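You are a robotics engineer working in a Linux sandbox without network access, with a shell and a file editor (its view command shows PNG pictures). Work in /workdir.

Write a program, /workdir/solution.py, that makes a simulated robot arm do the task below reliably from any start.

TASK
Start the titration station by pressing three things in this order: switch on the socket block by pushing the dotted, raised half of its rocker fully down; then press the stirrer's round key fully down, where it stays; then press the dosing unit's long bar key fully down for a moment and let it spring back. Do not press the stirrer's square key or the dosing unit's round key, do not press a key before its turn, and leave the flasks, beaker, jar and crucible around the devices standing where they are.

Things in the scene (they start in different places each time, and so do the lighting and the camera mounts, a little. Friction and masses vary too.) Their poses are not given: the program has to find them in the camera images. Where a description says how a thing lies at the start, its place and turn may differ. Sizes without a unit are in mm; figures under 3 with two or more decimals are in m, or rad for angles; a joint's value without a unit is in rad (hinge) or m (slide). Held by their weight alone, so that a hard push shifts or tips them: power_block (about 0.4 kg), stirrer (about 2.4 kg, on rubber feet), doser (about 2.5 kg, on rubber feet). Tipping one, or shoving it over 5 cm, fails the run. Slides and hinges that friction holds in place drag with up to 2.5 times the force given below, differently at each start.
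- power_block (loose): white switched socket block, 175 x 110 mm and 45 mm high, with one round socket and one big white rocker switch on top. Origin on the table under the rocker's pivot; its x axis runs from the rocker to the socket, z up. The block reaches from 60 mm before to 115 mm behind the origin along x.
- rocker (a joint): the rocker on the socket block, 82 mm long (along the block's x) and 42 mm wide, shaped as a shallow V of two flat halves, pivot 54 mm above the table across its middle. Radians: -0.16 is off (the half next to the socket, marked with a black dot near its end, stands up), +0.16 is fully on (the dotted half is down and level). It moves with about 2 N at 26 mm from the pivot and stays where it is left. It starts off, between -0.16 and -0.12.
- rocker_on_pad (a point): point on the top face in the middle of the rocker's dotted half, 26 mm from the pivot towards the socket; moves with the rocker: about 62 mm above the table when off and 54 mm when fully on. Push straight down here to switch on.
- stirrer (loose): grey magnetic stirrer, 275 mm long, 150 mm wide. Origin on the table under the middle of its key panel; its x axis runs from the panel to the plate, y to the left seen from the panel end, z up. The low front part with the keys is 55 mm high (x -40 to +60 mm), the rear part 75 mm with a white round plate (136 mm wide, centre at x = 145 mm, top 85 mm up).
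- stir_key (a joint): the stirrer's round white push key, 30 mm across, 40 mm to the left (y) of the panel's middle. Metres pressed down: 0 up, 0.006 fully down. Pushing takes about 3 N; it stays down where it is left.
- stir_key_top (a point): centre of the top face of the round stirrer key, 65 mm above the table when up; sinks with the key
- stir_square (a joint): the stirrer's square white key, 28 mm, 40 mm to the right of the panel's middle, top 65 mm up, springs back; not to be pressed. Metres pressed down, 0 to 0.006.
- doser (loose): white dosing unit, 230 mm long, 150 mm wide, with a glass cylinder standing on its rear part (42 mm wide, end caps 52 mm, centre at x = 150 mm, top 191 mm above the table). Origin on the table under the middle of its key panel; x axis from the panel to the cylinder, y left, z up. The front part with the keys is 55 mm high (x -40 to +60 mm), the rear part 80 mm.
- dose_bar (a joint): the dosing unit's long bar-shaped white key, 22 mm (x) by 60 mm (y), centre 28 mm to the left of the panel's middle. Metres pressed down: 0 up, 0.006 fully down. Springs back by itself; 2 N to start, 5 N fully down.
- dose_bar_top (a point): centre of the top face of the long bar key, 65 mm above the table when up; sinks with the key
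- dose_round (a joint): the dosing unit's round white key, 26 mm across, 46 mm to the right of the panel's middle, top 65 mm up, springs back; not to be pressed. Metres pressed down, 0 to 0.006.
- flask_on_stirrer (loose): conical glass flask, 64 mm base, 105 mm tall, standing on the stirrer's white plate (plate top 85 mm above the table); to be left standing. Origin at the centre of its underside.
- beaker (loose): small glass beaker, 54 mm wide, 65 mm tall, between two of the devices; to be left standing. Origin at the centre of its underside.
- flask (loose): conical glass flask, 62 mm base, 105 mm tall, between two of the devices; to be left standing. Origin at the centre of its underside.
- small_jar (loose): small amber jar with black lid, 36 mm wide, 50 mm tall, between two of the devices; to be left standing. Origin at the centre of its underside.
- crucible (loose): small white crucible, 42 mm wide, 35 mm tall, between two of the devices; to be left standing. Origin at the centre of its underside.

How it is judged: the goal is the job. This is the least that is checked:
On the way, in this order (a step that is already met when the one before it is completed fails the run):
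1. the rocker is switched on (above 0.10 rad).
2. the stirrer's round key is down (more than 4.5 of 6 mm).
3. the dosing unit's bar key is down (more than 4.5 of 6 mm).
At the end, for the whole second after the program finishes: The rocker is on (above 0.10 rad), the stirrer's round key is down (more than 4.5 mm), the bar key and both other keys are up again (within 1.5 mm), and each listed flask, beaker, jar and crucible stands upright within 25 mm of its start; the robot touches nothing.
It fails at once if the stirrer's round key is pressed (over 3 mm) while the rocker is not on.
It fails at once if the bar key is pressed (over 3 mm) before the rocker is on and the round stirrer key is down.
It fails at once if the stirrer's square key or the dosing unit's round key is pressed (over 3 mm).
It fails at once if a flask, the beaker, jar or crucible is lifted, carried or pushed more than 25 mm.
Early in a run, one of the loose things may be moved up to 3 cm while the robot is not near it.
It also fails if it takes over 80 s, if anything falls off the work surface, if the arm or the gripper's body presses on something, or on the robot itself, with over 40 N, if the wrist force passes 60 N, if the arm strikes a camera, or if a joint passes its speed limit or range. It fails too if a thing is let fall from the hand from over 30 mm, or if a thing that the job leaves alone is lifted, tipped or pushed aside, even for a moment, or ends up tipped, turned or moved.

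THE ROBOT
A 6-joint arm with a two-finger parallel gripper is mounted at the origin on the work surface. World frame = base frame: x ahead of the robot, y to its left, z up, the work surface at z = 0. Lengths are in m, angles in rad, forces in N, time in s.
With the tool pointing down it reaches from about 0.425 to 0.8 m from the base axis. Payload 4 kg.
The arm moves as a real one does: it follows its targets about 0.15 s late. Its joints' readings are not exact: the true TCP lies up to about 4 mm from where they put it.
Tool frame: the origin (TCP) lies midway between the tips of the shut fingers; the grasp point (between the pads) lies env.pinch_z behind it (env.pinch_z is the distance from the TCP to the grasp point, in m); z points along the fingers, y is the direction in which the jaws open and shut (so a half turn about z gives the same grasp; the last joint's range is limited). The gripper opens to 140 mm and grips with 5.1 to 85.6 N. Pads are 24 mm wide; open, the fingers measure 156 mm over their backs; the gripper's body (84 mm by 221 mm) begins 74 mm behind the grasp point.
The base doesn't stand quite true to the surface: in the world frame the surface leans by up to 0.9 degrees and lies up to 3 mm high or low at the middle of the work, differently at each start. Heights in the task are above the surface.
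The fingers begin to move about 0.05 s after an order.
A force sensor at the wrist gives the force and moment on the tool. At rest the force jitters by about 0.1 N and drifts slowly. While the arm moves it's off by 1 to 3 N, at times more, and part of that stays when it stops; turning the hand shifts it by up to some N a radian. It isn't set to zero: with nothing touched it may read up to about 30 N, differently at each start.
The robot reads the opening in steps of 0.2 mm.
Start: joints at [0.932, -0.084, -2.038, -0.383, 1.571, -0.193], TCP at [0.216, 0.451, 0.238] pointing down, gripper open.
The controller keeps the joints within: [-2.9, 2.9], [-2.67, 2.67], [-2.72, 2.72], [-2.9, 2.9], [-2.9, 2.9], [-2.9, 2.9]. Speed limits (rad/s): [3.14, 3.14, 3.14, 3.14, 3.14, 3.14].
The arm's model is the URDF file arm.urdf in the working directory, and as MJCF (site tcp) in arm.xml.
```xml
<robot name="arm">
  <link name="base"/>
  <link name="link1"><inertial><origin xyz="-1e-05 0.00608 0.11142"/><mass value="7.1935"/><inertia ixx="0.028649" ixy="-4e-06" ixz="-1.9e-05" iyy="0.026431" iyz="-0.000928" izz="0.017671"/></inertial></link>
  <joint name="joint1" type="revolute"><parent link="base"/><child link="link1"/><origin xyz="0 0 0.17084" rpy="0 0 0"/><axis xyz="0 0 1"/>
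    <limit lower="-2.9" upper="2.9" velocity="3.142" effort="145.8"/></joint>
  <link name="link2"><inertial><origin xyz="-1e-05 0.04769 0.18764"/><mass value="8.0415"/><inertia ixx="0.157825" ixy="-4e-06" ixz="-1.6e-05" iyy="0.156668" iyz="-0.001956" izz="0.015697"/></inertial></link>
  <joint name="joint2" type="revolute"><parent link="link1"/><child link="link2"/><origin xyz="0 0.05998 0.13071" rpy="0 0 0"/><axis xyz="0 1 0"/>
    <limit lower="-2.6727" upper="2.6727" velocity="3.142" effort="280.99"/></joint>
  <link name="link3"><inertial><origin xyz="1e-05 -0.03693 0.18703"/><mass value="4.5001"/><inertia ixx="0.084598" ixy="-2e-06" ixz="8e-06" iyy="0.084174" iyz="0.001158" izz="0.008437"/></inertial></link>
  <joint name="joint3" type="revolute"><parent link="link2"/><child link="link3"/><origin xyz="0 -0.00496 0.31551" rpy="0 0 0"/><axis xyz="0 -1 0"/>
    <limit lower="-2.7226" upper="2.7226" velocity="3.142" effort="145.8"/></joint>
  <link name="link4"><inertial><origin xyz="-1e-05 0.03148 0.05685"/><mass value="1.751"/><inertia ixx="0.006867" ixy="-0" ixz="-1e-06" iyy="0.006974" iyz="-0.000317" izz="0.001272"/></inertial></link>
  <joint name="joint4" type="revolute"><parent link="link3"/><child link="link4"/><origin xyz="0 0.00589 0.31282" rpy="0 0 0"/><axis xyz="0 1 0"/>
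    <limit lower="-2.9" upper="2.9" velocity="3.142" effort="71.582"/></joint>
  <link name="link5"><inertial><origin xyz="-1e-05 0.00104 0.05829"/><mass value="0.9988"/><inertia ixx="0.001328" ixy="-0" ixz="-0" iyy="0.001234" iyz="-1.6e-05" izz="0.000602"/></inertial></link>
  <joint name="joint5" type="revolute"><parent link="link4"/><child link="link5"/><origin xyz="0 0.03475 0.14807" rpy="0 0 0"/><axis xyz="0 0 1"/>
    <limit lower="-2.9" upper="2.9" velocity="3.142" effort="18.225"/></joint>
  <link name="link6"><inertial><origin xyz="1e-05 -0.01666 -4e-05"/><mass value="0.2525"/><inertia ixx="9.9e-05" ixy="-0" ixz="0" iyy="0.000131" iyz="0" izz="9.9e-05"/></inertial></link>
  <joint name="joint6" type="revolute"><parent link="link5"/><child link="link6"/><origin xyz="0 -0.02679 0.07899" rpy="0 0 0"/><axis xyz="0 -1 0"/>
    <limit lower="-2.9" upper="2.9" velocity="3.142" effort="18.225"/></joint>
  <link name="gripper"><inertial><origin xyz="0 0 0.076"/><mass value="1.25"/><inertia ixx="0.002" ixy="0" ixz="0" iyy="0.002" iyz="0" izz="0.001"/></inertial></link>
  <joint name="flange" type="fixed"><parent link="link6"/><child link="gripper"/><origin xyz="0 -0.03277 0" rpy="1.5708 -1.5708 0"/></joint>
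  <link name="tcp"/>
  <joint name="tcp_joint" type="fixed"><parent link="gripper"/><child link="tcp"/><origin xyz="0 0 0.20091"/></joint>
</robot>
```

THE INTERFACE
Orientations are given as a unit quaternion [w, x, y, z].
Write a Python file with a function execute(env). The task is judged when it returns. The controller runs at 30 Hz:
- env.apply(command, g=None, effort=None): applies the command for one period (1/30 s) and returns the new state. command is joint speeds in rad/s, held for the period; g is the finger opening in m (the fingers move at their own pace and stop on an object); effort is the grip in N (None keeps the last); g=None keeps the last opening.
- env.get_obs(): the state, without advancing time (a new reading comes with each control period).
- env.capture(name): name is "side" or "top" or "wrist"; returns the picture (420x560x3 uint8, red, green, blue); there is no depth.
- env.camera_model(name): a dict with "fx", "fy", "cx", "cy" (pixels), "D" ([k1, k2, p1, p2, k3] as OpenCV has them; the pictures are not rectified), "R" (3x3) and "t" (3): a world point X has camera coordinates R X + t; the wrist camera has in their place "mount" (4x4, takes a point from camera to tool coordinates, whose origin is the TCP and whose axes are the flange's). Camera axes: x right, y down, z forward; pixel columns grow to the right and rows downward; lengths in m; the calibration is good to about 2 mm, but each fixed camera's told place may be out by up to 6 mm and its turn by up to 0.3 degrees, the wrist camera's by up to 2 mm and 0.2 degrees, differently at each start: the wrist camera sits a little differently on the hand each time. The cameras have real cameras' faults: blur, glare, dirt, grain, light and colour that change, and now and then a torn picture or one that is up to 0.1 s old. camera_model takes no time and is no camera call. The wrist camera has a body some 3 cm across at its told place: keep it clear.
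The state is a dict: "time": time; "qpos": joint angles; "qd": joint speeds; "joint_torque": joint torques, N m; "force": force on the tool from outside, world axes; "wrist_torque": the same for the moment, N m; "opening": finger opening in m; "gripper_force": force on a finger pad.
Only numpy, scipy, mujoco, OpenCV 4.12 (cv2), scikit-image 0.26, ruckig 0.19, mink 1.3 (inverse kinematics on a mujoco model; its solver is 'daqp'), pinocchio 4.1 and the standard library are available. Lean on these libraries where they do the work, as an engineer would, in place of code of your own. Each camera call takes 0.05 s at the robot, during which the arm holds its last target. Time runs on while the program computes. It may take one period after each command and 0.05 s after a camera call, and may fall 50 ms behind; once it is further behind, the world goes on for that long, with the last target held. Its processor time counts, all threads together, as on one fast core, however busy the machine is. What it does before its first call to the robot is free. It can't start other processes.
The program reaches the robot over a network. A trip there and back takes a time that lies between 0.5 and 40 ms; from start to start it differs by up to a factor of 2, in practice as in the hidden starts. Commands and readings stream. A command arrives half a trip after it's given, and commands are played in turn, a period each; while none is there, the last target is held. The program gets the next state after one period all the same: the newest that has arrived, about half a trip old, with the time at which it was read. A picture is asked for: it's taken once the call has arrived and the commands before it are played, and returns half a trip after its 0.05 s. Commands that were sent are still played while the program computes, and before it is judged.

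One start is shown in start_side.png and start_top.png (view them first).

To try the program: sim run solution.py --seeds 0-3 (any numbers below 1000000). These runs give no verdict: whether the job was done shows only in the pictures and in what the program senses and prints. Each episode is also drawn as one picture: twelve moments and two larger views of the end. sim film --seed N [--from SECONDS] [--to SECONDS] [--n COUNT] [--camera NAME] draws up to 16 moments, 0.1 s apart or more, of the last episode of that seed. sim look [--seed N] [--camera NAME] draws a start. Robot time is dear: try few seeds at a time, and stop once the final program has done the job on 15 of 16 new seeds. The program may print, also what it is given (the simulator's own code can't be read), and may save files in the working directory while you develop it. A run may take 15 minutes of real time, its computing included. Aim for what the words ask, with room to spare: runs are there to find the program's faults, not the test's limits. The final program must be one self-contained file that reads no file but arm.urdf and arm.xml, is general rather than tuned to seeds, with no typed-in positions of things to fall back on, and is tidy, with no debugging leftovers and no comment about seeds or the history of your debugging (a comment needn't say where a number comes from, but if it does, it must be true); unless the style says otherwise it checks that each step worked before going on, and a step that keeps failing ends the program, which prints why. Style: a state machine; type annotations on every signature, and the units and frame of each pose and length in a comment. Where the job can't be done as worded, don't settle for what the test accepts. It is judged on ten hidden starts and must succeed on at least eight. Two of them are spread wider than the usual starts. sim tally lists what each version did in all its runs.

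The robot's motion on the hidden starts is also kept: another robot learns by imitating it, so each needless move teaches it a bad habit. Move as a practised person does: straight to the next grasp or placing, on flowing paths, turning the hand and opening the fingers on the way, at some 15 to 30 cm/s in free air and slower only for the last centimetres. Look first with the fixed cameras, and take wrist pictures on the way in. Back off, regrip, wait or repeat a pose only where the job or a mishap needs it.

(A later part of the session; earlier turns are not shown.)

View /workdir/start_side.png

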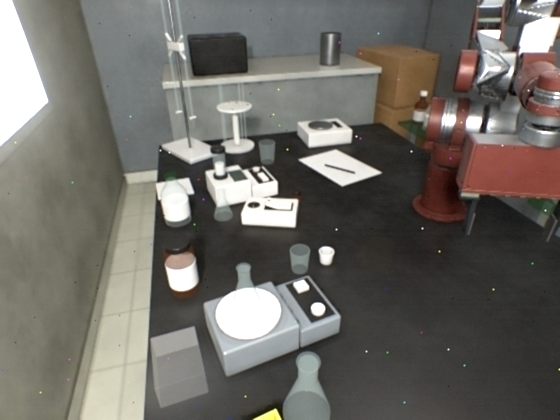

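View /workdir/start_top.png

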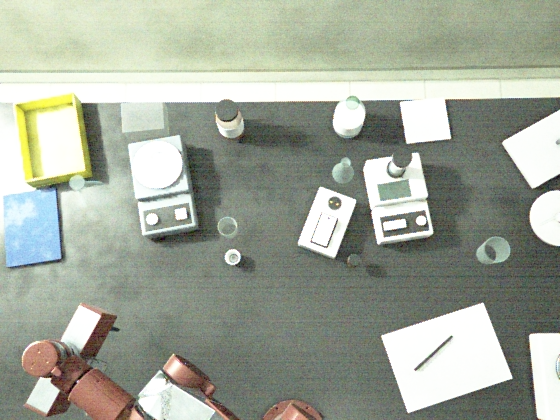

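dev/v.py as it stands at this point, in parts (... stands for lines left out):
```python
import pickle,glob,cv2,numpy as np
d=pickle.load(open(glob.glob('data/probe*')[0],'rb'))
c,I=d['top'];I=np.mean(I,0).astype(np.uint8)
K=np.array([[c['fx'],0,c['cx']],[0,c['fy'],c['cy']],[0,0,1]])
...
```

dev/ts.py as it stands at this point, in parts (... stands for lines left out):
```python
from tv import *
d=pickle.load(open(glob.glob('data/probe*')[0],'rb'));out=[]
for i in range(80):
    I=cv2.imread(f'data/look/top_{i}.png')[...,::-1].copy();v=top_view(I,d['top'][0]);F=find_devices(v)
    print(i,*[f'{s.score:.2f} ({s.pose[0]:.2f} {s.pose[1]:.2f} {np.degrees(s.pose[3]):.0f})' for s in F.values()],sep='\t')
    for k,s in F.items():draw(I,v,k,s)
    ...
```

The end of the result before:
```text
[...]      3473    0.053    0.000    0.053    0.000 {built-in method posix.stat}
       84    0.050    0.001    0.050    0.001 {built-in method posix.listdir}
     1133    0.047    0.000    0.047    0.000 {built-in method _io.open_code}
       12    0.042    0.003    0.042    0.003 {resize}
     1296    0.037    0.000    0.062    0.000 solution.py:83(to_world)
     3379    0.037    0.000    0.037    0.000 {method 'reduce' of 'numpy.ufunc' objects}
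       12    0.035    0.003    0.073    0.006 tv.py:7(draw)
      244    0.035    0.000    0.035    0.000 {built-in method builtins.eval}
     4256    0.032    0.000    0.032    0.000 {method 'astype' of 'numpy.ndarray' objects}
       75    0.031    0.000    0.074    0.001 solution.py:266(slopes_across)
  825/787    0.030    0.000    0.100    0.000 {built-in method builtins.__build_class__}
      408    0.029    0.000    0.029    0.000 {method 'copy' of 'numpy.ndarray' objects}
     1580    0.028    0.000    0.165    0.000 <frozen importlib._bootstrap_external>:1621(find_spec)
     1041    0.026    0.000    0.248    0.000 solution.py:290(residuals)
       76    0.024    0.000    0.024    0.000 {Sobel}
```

```bash
cd /workdir; python - <<'E'
s=open('solution.py').read()
a=s.index('DT = 1 / 30');b=s.index('class StepFailed')
s=s[:a]+'''DT = 1 / 30                 # s, control period
ATTEMPTS = 3                # tries at a step before giving up

# Heights of the TCP, m, world z.
LIFT_Z = 0.120              # leaving a key, the hand rises straight up to here, above the glassware
CRUISE_Z = 0.190            # travel height
HIGH_Z = 0.230              # travel height over the tall parts; also for a wide look
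PLUMB_Z = 0.155             # the way down to a key is vertical from here
AIM_Z = 0.140               # the wrist picture is taken here, in passing
SLOW_GAP = 0.014            # the slow approach begins this far above the key

# Speeds of the TCP, m/s, and the limits of its path.
CRUISE_SPEED = 0.28
AIM_SPEED = 0.12
TOUCH_SPEED = 0.030         # until the key is felt
PUSH_SPEED = 0.012          # from there to the end stop
ACCELERATION = 0.9          # m/s^2
JERK = 7.0                  # m/s^3
YAW_LENGTH = 0.2            # m of path that one rad of turning counts as

# Forces, N, world z, above the reading in free air.
TOUCH_FORCE = 1.2
DRAG_FORCE = 0.8            # less than any key resists with while it moves
STOP_FORCE = 11.0           # more than any key resists with, so only an end stop gives it

# Clearances, m.
MIN_REACH = 0.45            # distance from the base axis that travel keeps
BODY_HALF = np.array([0.042, 0.111])    # the gripper body's half size along tool x and y
BODY_MARGIN = 0.075         # wanted between the gripper's body and a tall part's axis
OVERFLY_RANGE = 0.11        # a path this near a tall part's axis is flown at HIGH_Z

# Vision.
CELL = 0.005                # m, grid of the coarse search
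SURVEY_SCORE = 0.40         # least edge score (-1 to 1) of a device in the top picture
WRIST_SCORE = 0.60          # the same in a wrist picture


'''+s[b:]
s=s.replace("from scipy.interpolate import BSpline\n","")
s=s.replace("least_travel=0.006","least_travel=0.008").replace("least_travel=0.0035","least_travel=0.0045")
s=s.replace("key=np.array([0.026, 0.0, 0.062])","key=np.array([0.026, 0.0, 0.062])")
s=s.replace("np.arange(-78, 79, 6)","np.arange(-77, 78, 7)").replace("max_nfev=4","max_nfev=3").replace("np.arange(-12, 13, 4)","np.arange(-10, 11, 5)")
s=s.replace("max(row - 12, 0):row + 13, max(column - 12, 0):column + 13","max(row - 10, 0):row + 11, max(column - 10, 0):column + 11")
s+='''

# ---------------------------------------------------------------------------------------------
# Motion

def timed(start: Array, velocity: Array, goal: Array, goal_velocity: Array,
          speed: float) -> Iterator[Array]:
    """Positions (m), one a period, of a jerk-limited move between two moving states (m, m/s)."""
    n = len(start)
    request, trajectory = ruckig.InputParameter(n), ruckig.Trajectory(n)
    request.current_position, request.current_velocity = list(start), list(velocity)
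    request.target_position, request.target_velocity = list(goal), list(goal_velocity)
    request.max_velocity = [speed] * n
    request.max_acceleration = [ACCELERATION] * n
    request.max_jerk = [JERK] * n
    ruckig.Ruckig(n).calculate(request, trajectory)
    for t in np.arange(DT, trajectory.duration + DT, DT):
        yield np.array(trajectory.at_time(t)[0])


def along(path: Array, end_speed: float) -> Iterator[Array]:
    """Hand poses, one a period, along a dense path of poses, from rest to end_speed (m/s)."""
    steps = np.linalg.norm(np.diff(path, axis=0) * [1, 1, 1, YAW_LENGTH], axis=1)
    length = np.append(0.0, np.cumsum(steps))
    for (s,) in timed(np.zeros(1), np.zeros(1), length[-1:], np.array([end_speed]), CRUISE_SPEED):
        yield np.array([np.interp(s, length, column) for column in path.T])


def at_height(pose: Array, z: float) -> Array:
    """The pose moved vertically to world height z (m)."""
    return np.array([pose[0], pose[1], z, pose[3]])


def bend(start: Array, corner: Array, end: Array) -> Array:
    """Poses on the quadratic Bezier curve from start to end that rounds off corner."""
    t = np.linspace(0, 1, 40)[:, None]
    return (1 - t) ** 2 * start + 2 * t * (1 - t) * corner + t ** 2 * end


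def plan_arc(start: Array, goal: Array, tall_parts: Array) -> Array:
    """A path of hand poses up from start, across, and straight down to goal.

    It bows outwards where a straight line would pass too near the base, and runs higher where it
    passes one of the tall_parts (m, world x and y).
    """
    middle = (start + goal) / 2
    reach = min(MIN_REACH, np.hypot(*start[:2]), np.hypot(*goal[:2])) - 0.005
    while np.hypot(*bend(start, middle, goal)[:, :2].T).min() < reach:
        middle[:2] *= 1.02
    gap = np.linalg.norm(bend(start, middle, goal)[:, None, :2] - tall_parts, axis=2).min()
    z = HIGH_Z if gap < OVERFLY_RANGE else CRUISE_Z

    def towards_middle(end: Array) -> Array:
        share = min(0.9, 0.07 / np.linalg.norm((middle - end)[:2]))
        return at_height(end + share * (middle - end), z)

    if start[2] < LIFT_Z:
        up = bend(at_height(start, LIFT_Z), at_height(start, z), towards_middle(start))
    else:
        up = start[None]
    down = bend(towards_middle(goal), at_height(goal, z), at_height(goal, PLUMB_Z))
    return np.vstack([start, up, bend(up[-1], at_height(middle, z), down[0]), down, goal])


def choose_yaw(key: Array, device_yaw: float, tall_parts: Array) -> float:
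    """The hand's yaw (rad) for pressing at key (m, world frame).

    The hand faces along the device as far as it can while its long body stays roughly across
    the arm, away from the things further out, and clear of the tall_parts (m, world x and y).
    """
    outward = np.arctan2(key[1], key[0])
    wanted = np.clip(device_yaw, outward - np.radians(30), outward + np.radians(30))

    def cost(yaw: float) -> float:
        beyond = np.abs((tall_parts - key[:2]) @ rot_z(yaw)[:2, :2]) - BODY_HALF
        gap = np.linalg.norm(np.maximum(beyond, 0.0), axis=1).min()
        return abs(yaw - wanted) + 50.0 * max(0.0, BODY_MARGIN - gap)

    return float(min(wanted + np.radians(np.arange(-80, 81, 2)), key=cost))


class Robot:
    """The arm, steered by hand poses, and its cameras."""

    def __init__(self, env: Any) -> None:
        self.env = env
        model = mujoco.MjModel.from_xml_path("arm.xml")
        self.sensed = mink.Configuration(model)
        self.commanded = mink.Configuration(model)
        self.task = mink.FrameTask("tcp", "site", position_cost=1.0, orientation_cost=0.3)
        joint_speeds = {model.joint(i).name: 2.2 for i in range(model.njnt)}    # rad/s
        self.limits = [mink.ConfigurationLimit(model), mink.VelocityLimit(model, joint_speeds)]
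        self.state = env.get_obs()
        self.target = np.zeros(4)       # the hand pose last commanded
        self.anchor()

    def anchor(self) -> None:
        """Take the joints of the resting arm as the commanded ones."""
        self.state = self.env.get_obs()
        self.commanded.update(self.state["qpos"])
        tool = self.tool()
        self.target = np.append(tool[:3, 3], np.arctan2(tool[1, 0], tool[0, 0]))

    def tool(self) -> Array:
        """4x4 (m) that takes points from the tool frame to the world's, by the joint readings."""
        self.sensed.update(self.state["qpos"])
        return self.sensed.get_transform_frame_to_world("tcp", "site").as_matrix()

    def step(self, pose: Array) -> None:
        """Command the hand, with the fingers shut, to pose for one period."""
        pointing_down = mink.SO3.from_z_radians(pose[3]) @ mink.SO3.from_x_radians(np.pi)
        self.task.set_target(mink.SE3.from_rotation_and_translation(pointing_down, pose[:3]))
        speeds = mink.solve_ik(self.commanded, [self.task], DT, "daqp", 1e-8, limits=self.limits)
        self.commanded.integrate_inplace(speeds, DT)
        self.state = self.env.apply(speeds, g=0.0, effort=20.0)
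        self.target = pose

    def follow(self, poses: Iterable[Array]) -> None:
        """Command the hand poses in turn."""
        for pose in poses:
            self.step(pose)

    def hold(self, seconds: float) -> None:
        """Keep the last hand pose."""
        self.follow([self.target] * round(seconds / DT))

    def glide(self, goal: Array, sink: float, end_sink: float, speed: float) -> Iterator[Array]:
        """Hand poses from here, sinking at sink (m/s), to the pose goal, sinking at end_sink."""
        scale, down = np.array([1, 1, 1, YAW_LENGTH]), np.array([0.0, 0.0, -1.0, 0.0])
        for point in timed(self.target * scale, sink * down, goal * scale, end_sink * down, speed):
            yield point / scale

    def top_view(self) -> View:
        """The median of three top pictures, which drops a torn one and some grain."""
        model = self.env.camera_model("top")
        picture = np.sort([self.env.capture("top") for _ in range(3)], axis=0)[1]
        from_world = np.eye(4)
        from_world[:3, :3], from_world[:3, 3] = model["R"], model["t"]
        return View(picture, model, from_world)

    def wrist_view(self) -> View:
        """A wrist picture, with the hand masked out."""
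        model = self.env.camera_model("wrist")
        before = self.tool()
        picture = self.env.capture("wrist")
        self.state = self.env.get_obs()
        tool = self.tool()
        tool[:3, 3] = (before[:3, 3] + tool[:3, 3]) / 2
        view = View(picture, model, np.linalg.inv(tool @ model["mount"]))
        for corners in HAND_PARTS:
            view.hide(corners @ tool[:3, :3].T + tool[:3, 3])
        return view


# ---------------------------------------------------------------------------------------------
# The job

class State(Enum):
    SURVEY = auto()         # find the devices with the top camera
    TRAVEL = auto()         # arc over to the next key
    AIM = auto()            # wrist picture on the way down
    PRESS = auto()          # down to the key's end stop
    CHECK = auto()          # did the key give way?
    LOOK_AGAIN = auto()     # after a mishap: back up and aim from rest
    WITHDRAW = auto()       # lift off the last key
    DONE = auto()


class Job:
    """The state machine. Each state's method does its work and returns the next state."""

    def __init__(self, robot: Robot) -> None:
        self.robot = robot
        self.poses: dict[Device, Array] = {}        # latest estimates, world frame
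        self.to_do = list(SEQUENCE)
        self.failures = 0                           # at the present step
        self.sink = 0.0                             # m/s at which the hand is on its way down
        self.stroke = np.empty((0, 2))              # last press: TCP's world z (m), force z (N)

    def run(self) -> None:
        """Step through the states; raises StepFailed when a step keeps failing."""
        handlers: dict[State, Callable[[], State]] = {
            State.SURVEY: self.survey, State.TRAVEL: self.travel, State.AIM: self.aim,
            State.PRESS: self.press, State.CHECK: self.check,
            State.LOOK_AGAIN: self.look_again, State.WITHDRAW: self.withdraw}
        state = State.SURVEY
        while state is not State.DONE:
            state = handlers[state]()

    @property
    def device(self) -> Device:
        """The device whose turn it is."""
        return self.to_do[0]

    def tall_parts(self) -> Array:
        """Where the stirrer's flask and the dosing cylinder stand (m, world x and y)."""
        return np.array([to_world(pose, device.tall_part)[:2]
                         for device, pose in self.poses.items() if device.tall_part is not None])

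    def over_key(self, z: float) -> Array:
        """The hand pose at world height z (m) above the present key."""
        pose = self.poses[self.device]
        key = to_world(pose, self.device.key)
        return np.array([key[0], key[1], z, choose_yaw(key, pose[3], self.tall_parts())])

    def retry(self, reason: str, state: State) -> State:
        """Count a failure and go on with state, unless it is one too many."""
        self.failures += 1
        if self.failures >= ATTEMPTS:
            raise StepFailed(reason)
        print(f"Trying again: {reason}.")
        return state

    def survey(self) -> State:
        sightings = find_devices(self.robot.top_view())
        missing = [device.name for device, s in sightings.items() if s.score < SURVEY_SCORE]
        if missing:
            return self.retry(f"the top camera shows no {' or '.join(missing)}", State.SURVEY)
        self.poses = {device: s.pose for device, s in sightings.items()}
        self.failures = 0
        self.robot.anchor()
        return State.TRAVEL

    def travel(self) -> State:
        path = plan_arc(self.robot.target, self.over_key(AIM_Z), self.tall_parts())
        self.robot.follow(along(path, AIM_SPEED))
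        self.sink = AIM_SPEED
        return State.AIM

    def aim(self) -> State:
        radius = 0.09 if self.failures else 0.05    # m; covers a device moved since the survey
        sighting = find_near(self.robot.wrist_view(), self.device, self.poses[self.device], radius)
        if sighting.score < WRIST_SCORE:
            return self.retry(f"the wrist camera shows no {self.device.name}", State.LOOK_AGAIN)
        self.poses[self.device] = sighting.pose
        return State.PRESS

    def press(self) -> State:
        robot, device = self.robot, self.device
        table_z = self.poses[device][2]
        # An old picture makes the table seem lower than it is, so a low estimate is not trusted.
        gate = self.over_key(max(table_z, 0.0) + device.key[2] + SLOW_GAP)
        floor = min(table_z, 0.0) + device.key_down_z - 0.012
        approach = robot.glide(gate, self.sink, TOUCH_SPEED, 1.25 * AIM_SPEED)
        self.sink = 0.0
        stroke = [(robot.tool()[2, 3], robot.state["force"][2])]
        free_air, touched = stroke[0][1], False
        while stroke[-1][1] - free_air < STOP_FORCE:
            if robot.target[2] < floor:
                return self.retry(f"the fingers met no key on the {device.name}", State.LOOK_AGAIN)
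            pose = next(approach, None)
            if pose is None:
                touched = touched or stroke[-1][1] - free_air > TOUCH_FORCE
                pose = robot.target - [0, 0, (PUSH_SPEED if touched else TOUCH_SPEED) * DT, 0]
            if not touched:
                free_air = float(np.median([force for _, force in stroke[-8:]]))
            robot.step(pose)
            stroke.append((robot.tool()[2, 3], robot.state["force"][2]))
        robot.hold(device.hold)
        self.stroke = np.array(stroke)
        return State.CHECK

    def check(self) -> State:
        device = self.device
        height, force = self.stroke[::-1].T
        above_stop = (height - height[0]) / device.least_travel
        drag = np.median(np.interp(np.linspace(0.5, 1.0, 5), above_stop, force))
        free_air = np.median(np.interp(np.linspace(1.6, 2.6, 7), above_stop, force))
        gave_way = drag - free_air > DRAG_FORCE
        # A key left down by an earlier try gives no further; then the stop's height must tell.
        was_down = (self.failures > 0
                    and abs(height[0] - self.poses[device][2] - device.key_down_z) < 0.004)
        if not (gave_way or was_down):
            return self.retry(f"the key of the {device.name} did not give way", State.LOOK_AGAIN)
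        print(f"Pressed the key of the {device.name}.")
        self.to_do.pop(0)
        self.failures = 0
        return State.TRAVEL if self.to_do else State.WITHDRAW

    def look_again(self) -> State:
        robot = self.robot
        z = CRUISE_Z if self.failures == 1 else HIGH_Z
        robot.follow(robot.glide(at_height(robot.target, z), self.sink, 0.0, CRUISE_SPEED))
        robot.hold(0.3)
        self.sink = 0.0
        return State.AIM

    def withdraw(self) -> State:
        robot = self.robot
        z = max(robot.target[2], LIFT_Z)
        robot.follow(robot.glide(at_height(robot.target, z), self.sink, 0.0, CRUISE_SPEED))
        robot.hold(0.2)
        return State.DONE


def execute(env: Any) -> None:
    """Do the job, or lift the hand clear and print why it could not be done."""
    job = Job(Robot(env))
    try:
        job.run()
    except StepFailed as reason:
        print(f"Giving up: {reason}.")
        job.withdraw()
'''
s=s.replace("Callable, Iterator","Callable, Iterable, Iterator")
open('solution.py','w').write(s)
E
OMP_NUM_THREADS=1 python dev/tv.py | cut -c1-150
cat > dev/tp.py <<'E'
from tv import *
d=pickle.load(open(glob.glob('data/probe*')[0],'rb'))
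for i in range(80):
    I=cv2.imread(f'data/look/top_{i}.png')[...,::-1].copy();v=top_view(I,d['top'][0]);F=find_devices(v)
    j=Job(None);j.poses={k:s.pose for k,s in F.items()};p=np.array([.216,.451,.238,1.125]);T=j.tall_parts();r=[]
    for dev in SEQUENCE:
        g=j.over_key(AIM_Z);P=np.array(list(along(plan_arc(p,g,T),AIM_SPEED)));n=len(P)
        P=np.vstack([P]+[at_height(g,z) for z in np.linspace(.14,.054,9)]);p=P[-1]
        body=fin=1
        for q in P:
            L=(T-q[:2])@rot_z(q[3])[:2,:2]
            h=np.linalg.norm(np.maximum(abs(L)-BODY_HALF,0),axis=1).min()-.026
            body=min(body,np.hypot(max(h,0),max(q[2]+.0855-.191,0)))
            fin=min(fin,np.hypot(max(np.linalg.norm(L,axis=1).min()-.026-.02,0),max(q[2]-.191,0)))
        r.append(f'body {body*1e3:3.0f} fin {fin*1e3:3.0f} rel {np.degrees(g[3]-F[dev].pose[3]):3.0f} T {n/30:.1f} H {P[n//2,2]:.2f} r {np.hypot(*P[:,:2].T).min():.2f}');j.to_do.pop(0)
    print(i,f'{min(s.score for s in F.values()):.2f}',*r,sep=' | ')
E
OMP_NUM_THREADS=1 python dev/tp.py
```

```text
0.6974501609802246
socket block Sighting(pose=array([ 0.5031, -0.2047,  0.0001, -0.442 ]), score=0.936137281360212)
stirrer Sighting(pose=array([ 0.6287, -0.064 ,  0.0005,  0.2716]), score=0.9944145949408915)
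dosing unit Sighting(pose=array([ 0.5682,  0.205 ,  0.0011, -0.0376]), score=0.9927771287852818)
socket block 0 Sighting(pose=array([ 0.4986, -0.2092,  0.0009, -0.4355]), score=0.9373441724836847) 0.047908782958984375
socket block 1 Sighting(pose=array([ 0.4982, -0.209 , -0.0015, -0.4377]), score=0.9295456819333909) 0.04381895065307617
socket block 2 Sighting(pose=array([ 0.498 , -0.209 , -0.0017, -0.439 ]), score=0.9572538286253177) 0.046149492263793945
socket block 3 Sighting(pose=array([ 0.5031, -0.2047,  0.    , -0.5166]), score=0.6040768308557571) 0.03267168998718262
stirrer 0 Sighting(pose=array([ 0.6239, -0.0686,  0.0034,  0.2778]), score=0.9882398496611382) 0.049309730529785156
stirrer 1 Sighting(pose=array([ 0.6237, -0.069 ,  0.    ,  0.2843]), score=0.9451668418917879) 0.04253435134887695
stirrer 2 Sighting(pose=array([ 0.6237, -0.069 ,  0.    ,  0.2843]), score=0.9115969793630885) 0.04189038276672363
stirrer 3 Sighting(pose=array([ 0.6237, -0.069 ,  0.    ,  0.2843]), score=0.8258107200637425) 0.04448437690734863
dosing unit 0 Sighting(pose=array([ 0.5632,  0.2   ,  0.    , -0.0249]), score=0.864919175246045) 0.04289674758911133
dosing unit 1 Sighting(pose=array([ 0.5632,  0.2   ,  0.    , -0.0249]), score=0.6737854870746702) 0.03868889808654785
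dosing unit 2 Sighting(pose=array([ 0.5632,  0.2   ,  0.    , -0.0249]), score=0.46592424395810994) 0.045144081115722656
dosing unit 3 Sighting(pose=array([ 0.5632,  0.2   ,  0.    , -0.0249]), score=0.37477647593561897) 0.044994354248046875
0 | 0.94 | body 164 fin 218 rel   0 T 3.4 H 0.20 r 0.45 | body  77 fin 104 rel   0 T 1.7 H 0.19 r 0.57 | body  77 fin  94 rel   0 T 1.8 H 0.19 r 0.60
1 | 0.99 | body 197 fin 219 rel   0 T 2.4 H 0.20 r 0.45 | body  77 fin 104 rel   0 T 1.9 H 0.19 r 0.50 | body  77 fin 104 rel   0 T 3.1 H 0.19 r 0.45
2 | 0.97 | body 385 fin 476 rel   0 T 1.7 H 0.20 r 0.50 | body  77 fin 104 rel   0 T 2.5 H 0.19 r 0.45 | body  50 fin  79 rel  24 T 1.6 H 0.19 r 0.45
3 | 0.99 | body 188 fin 258 rel   0 T 2.7 H 0.20 r 0.45 | body  77 fin 104 rel   0 T 1.8 H 0.19 r 0.50 | body  77 fin 104 rel   0 T 2.7 H 0.19 r 0.55
4 | 0.95 | body 273 fin 366 rel   0 T 1.9 H 0.20 r 0.50 | body  72 fin 104 rel   6 T 2.0 H 0.19 r 0.54 | body  72 fin  78 rel   0 T 2.3 H 0.19 r 0.52
5 | 0.84 | body 127 fin  64 rel -15 T 3.8 H 0.23 r 0.45 | body  77 fin  53 rel   0 T 3.7 H 0.23 r 0.53 | body  77 fin 102 rel   0 T 2.2 H 0.19 r 0.49
6 | 0.93 | body 109 fin  95 rel  -9 T 3.7 H 0.20 r 0.45 | body  77 fin 100 rel   0 T 3.2 H 0.19 r 0.45 | body  77 fin  94 rel   0 T 1.7 H 0.19 r 0.48
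7 | 0.83 | body 126 fin 128 rel   0 T 4.0 H 0.20 r 0.45 | body  77 fin 101 rel   0 T 2.2 H 0.19 r 0.56 | body  77 fin 104 rel   1 T 2.3 H 0.19 r 0.56
8 | 0.99 | body 241 fin 334 rel   0 T 1.7 H 0.20 r 0.50 | body  77 fin  92 rel   0 T 3.3 H 0.19 r 0.50 | body  77 fin  92 rel   0 T 2.2 H 0.19 r 0.50
9 | 0.86 | body  97 fin  73 rel -28 T 3.5 H 0.20 r 0.45 | body  77 fin  91 rel   0 T 1.8 H 0.19 r 0.50 | body  58 fin  97 rel  23 T 2.0 H 0.19 r 0.50
10 | 0.93 | body 126 fin 152 rel   0 T 3.6 H 0.20 r 0.45 | body  77 fin 104 rel   0 T 2.2 H 0.19 r 0.53 | body  77 fin 102 rel   1 T 1.8 H 0.19 r 0.54
11 | 0.73 | body 172 fin 264 rel  29 T 2.2 H 0.20 r 0.50 | body  77 fin  67 rel   0 T 3.1 H 0.23 r 0.49 | body  77 fin  97 rel   0 T 1.9 H 0.19 r 0.47
12 | 0.97 | body 147 fin 153 rel  -6 T 3.8 H 0.20 r 0.45 | body  77 fin 103 rel   0 T 2.3 H 0.19 r 0.56 | body  77 fin 104 rel   0 T 2.0 H 0.19 r 0.55
13 | 0.93 | body 139 fin 140 rel   0 T 3.6 H 0.20 r 0.45 | body  77 fin 104 rel   0 T 2.0 H 0.19 r 0.54 | body  77 fin 104 rel   0 T 2.0 H 0.19 r 0.54
14 | 0.98 | body 226 fin 248 rel   0 T 2.3 H 0.20 r 0.45 | body  77 fin 104 rel   0 T 2.3 H 0.19 r 0.53 | body  77 fin 104 rel   0 T 3.5 H 0.19 r 0.50
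15 | 0.98 | body 128 fin 226 rel  16 T 2.2 H 0.20 r 0.50 | body  82 fin 103 rel -16 T 3.3 H 0.19 r 0.53 | body  82 fin 102 rel   0 T 2.4 H 0.19 r 0.54
16 | 0.98 | body 147 fin 168 rel  -7 T 3.4 H 0.20 r 0.45 | body  77 fin 104 rel   0 T 1.8 H 0.19 r 0.54 | body  68 fin  89 rel  17 T 1.8 H 0.19 r 0.57
17 | 0.92 | body  70 fin 162 rel   0 T 2.5 H 0.20 r 0.50 | body  70 fin  39 rel   0 T 3.4 H 0.23 r 0.62 | body  77 fin 103 rel   0 T 2.5 H 0.19 r 0.51
18 | 0.90 | body 231 fin 307 rel  27 T 2.0 H 0.20 r 0.50 | body  77 fin 104 rel   0 T 2.6 H 0.19 r 0.48 | body  77 fin 102 rel   0 T 2.1 H 0.19 r 0.51
19 | 0.99 | body 101 fin 170 rel   0 T 2.8 H 0.20 r 0.45 | body  77 fin 104 rel   0 T 1.9 H 0.19 r 0.57 | body  52 fin  77 rel  28 T 3.0 H 0.19 r 0.54
20 | 0.98 | body 320 fin 417 rel   0 T 1.9 H 0.20 r 0.50 | body  38 fin  40 rel   0 T 3.4 H 0.23 r 0.56 | body  38 fin  59 rel   0 T 2.0 H 0.23 r 0.50
21 | 0.93 | body 104 fin  56 rel   0 T 3.4 H 0.23 r 0.45 | body  77 fin  39 rel   0 T 3.0 H 0.23 r 0.58 | body  77 fin 104 rel   0 T 1.7 H 0.19 r 0.47
22 | 0.94 | body 196 fin 212 rel  -7 T 3.6 H 0.20 r 0.45 | body  77 fin 102 rel   0 T 3.3 H 0.19 r 0.53 | body  77 fin  81 rel   0 T 1.9 H 0.19 r 0.58
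23 | 0.98 | body 134 fin 227 rel  24 T 2.0 H 0.20 r 0.50 | body  74 fin 104 rel   3 T 1.4 H 0.18 r 0.57 | body  74 fin  71 rel -10 T 2.1 H 0.19 r 0.56
24 | 0.99 | body 221 fin 287 rel   0 T 2.1 H 0.20 r 0.48 | body  77 fin 104 rel   0 T 1.5 H 0.19 r 0.54 | body  77 fin 103 rel   0 T 2.1 H 0.19 r 0.53
25 | 0.96 | body 128 fin 146 rel   0 T 4.1 H 0.20 r 0.45 | body  77 fin  93 rel   0 T 2.4 H 0.19 r 0.59 | body  76 fin 101 rel   9 T 2.0 H 0.19 r 0.59
26 | 0.98 | body 120 fin 209 rel   0 T 2.9 H 0.20 r 0.48 | body  77 fin  90 rel   0 T 1.9 H 0.19 r 0.58 | body  67 fin  99 rel  17 T 3.0 H 0.19 r 0.56
27 | 0.96 | body 379 fin 472 rel   0 T 1.9 H 0.20 r 0.50 | body  74 fin 104 rel   3 T 2.4 H 0.19 r 0.55 | body  74 fin  73 rel   0 T 2.4 H 0.23 r 0.55
28 | 0.99 | body  79 fin 170 rel   0 T 2.6 H 0.20 r 0.45 | body  79 fin  73 rel -28 T 1.8 H 0.19 r 0.46 | body  69 fin  86 rel  15 T 3.0 H 0.19 r 0.45
29 | 0.99 | body 169 fin 254 rel  35 T 1.9 H 0.20 r 0.47 | body  77 fin 104 rel   0 T 1.7 H 0.19 r 0.48 | body  77 fin 104 rel   0 T 2.0 H 0.19 r 0.49
30 | 0.93 | body 122 fin 124 rel -25 T 3.9 H 0.20 r 0.45 | body  60 fin  93 rel  16 T 3.5 H 0.19 r 0.54 | body  60 fin  94 rel   0 T 2.2 H 0.19 r 0.53
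31 | 0.88 | body 125 fin  53 rel -15 T 3.5 H 0.23 r 0.45 | body  77 fin  87 rel   0 T 2.2 H 0.19 r 0.42 | body  77 fin  86 rel   0 T 1.8 H 0.19 r 0.42
32 | 0.98 | body 198 fin 295 rel  14 T 2.2 H 0.20 r 0.50 | body  77 fin 104 rel   0 T 2.5 H 0.19 r 0.57 | body  77 fin 104 rel   0 T 1.5 H 0.19 r 0.58
33 | 0.80 | body 137 fin 159 rel   0 T 3.6 H 0.20 r 0.45 | body  77 fin  90 rel   0 T 1.9 H 0.19 r 0.61 | body  77 fin  71 rel   1 T 2.0 H 0.19 r 0.55
34 | 0.97 | body 276 fin 371 rel  12 T 1.6 H 0.20 r 0.50 | body  77 fin 104 rel   0 T 3.2 H 0.19 r 0.51 | body  77 fin 104 rel   0 T 2.1 H 0.19 r 0.58
35 | 0.91 | body  49 fin  39 rel -53 T 3.9 H 0.23 r 0.45 | body  49 fin  39 rel   0 T 3.2 H 0.23 r 0.56 | body  77 fin 104 rel   0 T 2.1 H 0.19 r 0.45
36 | 0.99 | body 161 fin 195 rel   0 T 2.9 H 0.20 r 0.46 | body  77 fin 101 rel   0 T 2.3 H 0.19 r 0.55 | body  77 fin 104 rel   0 T 3.4 H 0.19 r 0.49
37 | 0.93 | body 273 fin 371 rel   0 T 1.6 H 0.20 r 0.49 | body  77 fin 104 rel   0 T 2.0 H 0.19 r 0.52 | body  77 fin 103 rel   0 T 2.0 H 0.19 r 0.48
38 | 0.99 | body 382 fin 475 rel   0 T 1.7 H 0.20 r 0.50 | body  77 fin  81 rel   0 T 3.5 H 0.19 r 0.50 | body  77 fin  75 rel   0 T 2.0 H 0.19 r 0.51
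39 | 0.99 | body 117 fin 115 rel   0 T 2.7 H 0.20 r 0.46 | body  57 fin  78 rel  18 T 2.1 H 0.19 r 0.47 | body  57 fin  70 rel  -2 T 2.6 H 0.19 r 0.49
40 | 0.93 | body 150 fin 208 rel   8 T 3.1 H 0.20 r 0.45 | body  51 fin  68 rel  22 T 2.5 H 0.19 r 0.58 | body  51 fin  82 rel   0 T 3.4 H 0.19 r 0.52
41 | 0.93 | body 111 fin 106 rel -24 T 3.3 H 0.20 r 0.45 | body  61 fin  42 rel  16 T 3.2 H 0.23 r 0.60 | body  61 fin  99 rel   0 T 2.0 H 0.19 r 0.51
42 | 0.98 | body 201 fin 298 rel   5 T 1.8 H 0.20 r 0.50 | body  77 fin 104 rel   0 T 1.8 H 0.19 r 0.50 | body  77 fin  83 rel -25 T 2.2 H 0.19 r 0.50
43 | 0.99 | body  85 fin  80 rel   0 T 3.0 H 0.20 r 0.45 | body  77 fin  70 rel   0 T 2.2 H 0.23 r 0.51 | body  77 fin 101 rel -11 T 2.7 H 0.19 r 0.46
44 | 0.99 | body 187 fin 235 rel  -7 T 1.9 H 0.20 r 0.45 | body  54 fin 104 rel  20 T 1.9 H 0.19 r 0.45 | body  54 fin  77 rel   0 T 2.8 H 0.19 r 0.57
45 | 0.95 | body 161 fin 197 rel -21 T 3.2 H 0.20 r 0.46 | body  77 fin 104 rel   0 T 2.0 H 0.19 r 0.47 | body  77 fin 104 rel   0 T 1.7 H 0.19 r 0.57
46 | 0.99 | body  86 fin 176 rel   3 T 2.2 H 0.20 r 0.50 | body  77 fin 102 rel   0 T 1.5 H 0.19 r 0.58 | body  77 fin 104 rel   0 T 2.5 H 0.19 r 0.57
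47 | 0.99 | body 172 fin 229 rel   0 T 3.0 H 0.20 r 0.45 | body  77 fin 104 rel   0 T 1.4 H 0.18 r 0.51 | body  77 fin 104 rel   0 T 2.7 H 0.19 r 0.54
48 | 0.84 | body  83 fin 176 rel  12 T 2.5 H 0.20 r 0.50 | body  77 fin  45 rel  -1 T 3.0 H 0.23 r 0.52 | body  77 fin 104 rel   0 T 1.9 H 0.19 r 0.47
49 | 0.98 | body 196 fin 264 rel   0 T 2.3 H 0.20 r 0.45 | body  77 fin 104 rel   0 T 1.8 H 0.19 r 0.49 | body  77 fin 104 rel -15 T 3.0 H 0.19 r 0.49
50 | 0.85 | body 125 fin  57 rel -35 T 3.8 H 0.23 r 0.45 | body  77 fin  66 rel   0 T 2.3 H 0.19 r 0.47 | body  74 fin 104 rel  11 T 1.9 H 0.19 r 0.47
51 | 0.96 | body 234 fin 324 rel   0 T 2.1 H 0.20 r 0.50 | body  77 fin 104 rel   0 T 2.9 H 0.19 r 0.48 | body  77 fin 104 rel   0 T 2.2 H 0.19 r 0.51
52 | 0.97 | body 108 fin 192 rel   0 T 2.8 H 0.20 r 0.45 | body  82 fin  93 rel -19 T 1.8 H 0.19 r 0.53 | body  68 fin  97 rel  17 T 2.9 H 0.19 r 0.49
53 | 0.99 | body 284 fin 376 rel   0 T 1.6 H 0.20 r 0.50 | body  50 fin  43 rel  -1 T 3.2 H 0.23 r 0.52 | body  50 fin  56 rel   0 T 2.3 H 0.23 r 0.49
54 | 0.94 | body 135 fin 181 rel   0 T 3.2 H 0.20 r 0.45 | body  77 fin  87 rel   0 T 2.4 H 0.19 r 0.56 | body  77 fin 102 rel   0 T 3.1 H 0.19 r 0.50
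55 | 0.99 | body 223 fin 245 rel -11 T 3.5 H 0.20 r 0.45 | body  71 fin 103 rel   7 T 3.3 H 0.19 r 0.46 | body  71 fin  73 rel   0 T 2.0 H 0.19 r 0.62
56 | 0.87 | body 140 fin 145 rel -13 T 3.5 H 0.20 r 0.45 | body  77 fin  99 rel   0 T 1.9 H 0.19 r 0.57 | body  77 fin 104 rel   0 T 1.8 H 0.19 r 0.57
57 | 0.98 | body 251 fin 350 rel  16 T 1.8 H 0.20 r 0.50 | body  82 fin 104 rel -11 T 3.5 H 0.19 r 0.46 | body  82 fin 104 rel   0 T 2.3 H 0.19 r 0.50
58 | 0.98 | body 393 fin 492 rel   7 T 1.7 H 0.20 r 0.50 | body  74 fin 104 rel   4 T 2.3 H 0.19 r 0.64 | body  74 fin  93 rel  -9 T 2.2 H 0.19 r 0.61
59 | 0.99 | body 114 fin 147 rel   0 T 2.5 H 0.20 r 0.45 | body  67 fin  77 rel  11 T 2.0 H 0.19 r 0.51 | body  67 fin  91 rel  -1 T 3.2 H 0.19 r 0.47
60 | 0.98 | body  91 fin  42 rel   0 T 3.0 H 0.23 r 0.48 | body  77 fin  44 rel   0 T 2.4 H 0.23 r 0.50 | body  77 fin  99 rel   0 T 2.6 H 0.19 r 0.46
61 | 0.93 | body  62 fin  63 rel -16 T 3.7 H 0.23 r 0.45 | body  62 fin  48 rel   4 T 3.3 H 0.23 r 0.57 | body  74 fin 100 rel   0 T 2.1 H 0.19 r 0.52
62 | 0.93 | body 229 fin 244 rel   0 T 3.8 H 0.20 r 0.45 | body  77 fin 104 rel   0 T 3.2 H 0.19 r 0.50 | body  77 fin  89 rel   0 T 2.0 H 0.19 r 0.61
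63 | 0.93 | body 115 fin 205 rel   0 T 3.2 H 0.20 r 0.45 | body  50 fin  62 rel  23 T 2.9 H 0.23 r 0.60 | body  50 fin  83 rel   0 T 3.2 H 0.19 r 0.47
64 | 0.91 | body 127 fin 144 rel   0 T 3.4 H 0.20 r 0.45 | body  77 fin 104 rel   0 T 1.7 H 0.19 r 0.46 | body  58 fin  99 rel  24 T 2.5 H 0.19 r 0.50
65 | 0.91 | body 110 fin 121 rel   0 T 3.8 H 0.20 r 0.45 | body  70 fin  91 rel   8 T 3.4 H 0.19 r 0.46 | body  70 fin  92 rel   0 T 2.3 H 0.19 r 0.47
66 | 0.99 | body 218 fin 236 rel   0 T 2.6 H 0.20 r 0.45 | body  77 fin  99 rel   0 T 2.2 H 0.19 r 0.54 | body  77 fin  99 rel   0 T 3.4 H 0.19 r 0.54
67 | 0.95 | body  92 fin  76 rel   0 T 2.8 H 0.20 r 0.45 | body  82 fin 103 rel -11 T 1.8 H 0.19 r 0.50 | body  68 fin  74 rel  16 T 3.0 H 0.19 r 0.45
68 | 0.99 | body 121 fin 216 rel   0 T 3.0 H 0.20 r 0.45 | body  77 fin 104 rel   0 T 2.5 H 0.19 r 0.57 | body  77 fin 101 rel -22 T 3.5 H 0.19 r 0.48
69 | 0.96 | body 197 fin 293 rel   0 T 1.9 H 0.20 r 0.50 | body  77 fin 104 rel   0 T 2.0 H 0.19 r 0.52 | body  77 fin 104 rel   0 T 1.9 H 0.19 r 0.47
70 | 0.95 | body  94 fin  75 rel  -5 T 2.7 H 0.20 r 0.46 | body  68 fin  56 rel  10 T 2.4 H 0.23 r 0.52 | body  68 fin  90 rel   0 T 2.7 H 0.19 r 0.45
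71 | 0.98 | body 263 fin 361 rel   7 T 2.2 H 0.20 r 0.50 | body  77 fin 104 rel   0 T 2.9 H 0.19 r 0.48 | body  77 fin  90 rel   0 T 1.8 H 0.19 r 0.49
72 | 0.99 | body 311 fin 402 rel   1 T 1.9 H 0.20 r 0.50 | body  77 fin 104 rel   0 T 2.2 H 0.19 r 0.45 | body  77 fin  71 rel   0 T 2.3 H 0.23 r 0.45
73 | 0.86 | body  95 fin  74 rel -36 T 3.8 H 0.20 r 0.45 | body  49 fin  69 rel  24 T 3.4 H 0.23 r 0.55 | body  49 fin  73 rel   0 T 2.3 H 0.23 r 0.54
74 | 0.98 | body 147 fin 226 rel  10 T 2.1 H 0.20 r 0.49 | body  77 fin 104 rel   0 T 2.3 H 0.19 r 0.53 | body  77 fin 102 rel   0 T 1.6 H 0.19 r 0.54
75 | 0.94 | body 125 fin  57 rel -22 T 3.7 H 0.23 r 0.45 | body  77 fin  90 rel   0 T 2.1 H 0.19 r 0.46 | body  77 fin  94 rel   0 T 1.9 H 0.19 r 0.46
76 | 0.93 | body 115 fin 108 rel  -6 T 3.4 H 0.20 r 0.45 | body  77 fin  73 rel   0 T 3.2 H 0.23 r 0.53 | body  77 fin 102 rel   0 T 1.7 H 0.19 r 0.49
77 | 0.97 | body 179 fin 262 rel   8 T 2.3 H 0.20 r 0.49 | body  77 fin 104 rel   0 T 1.5 H 0.19 r 0.61 | body  77 fin 103 rel   0 T 1.9 H 0.19 r 0.47
78 | 0.85 | body 105 fin  95 rel  -5 T 2.7 H 0.20 r 0.47 | body  82 fin  96 rel -15 T 2.2 H 0.19 r 0.60 | body  72 fin  95 rel  13 T 3.2 H 0.19 r 0.46
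79 | 0.96 | body 192 fin 248 rel   0 T 2.5 H 0.20 r 0.45 | body  71 fin  96 rel   7 T 2.2 H 0.19 r 0.54 | body  71 fin  98 rel  -3 T 3.4 H 0.19 r 0.52
```

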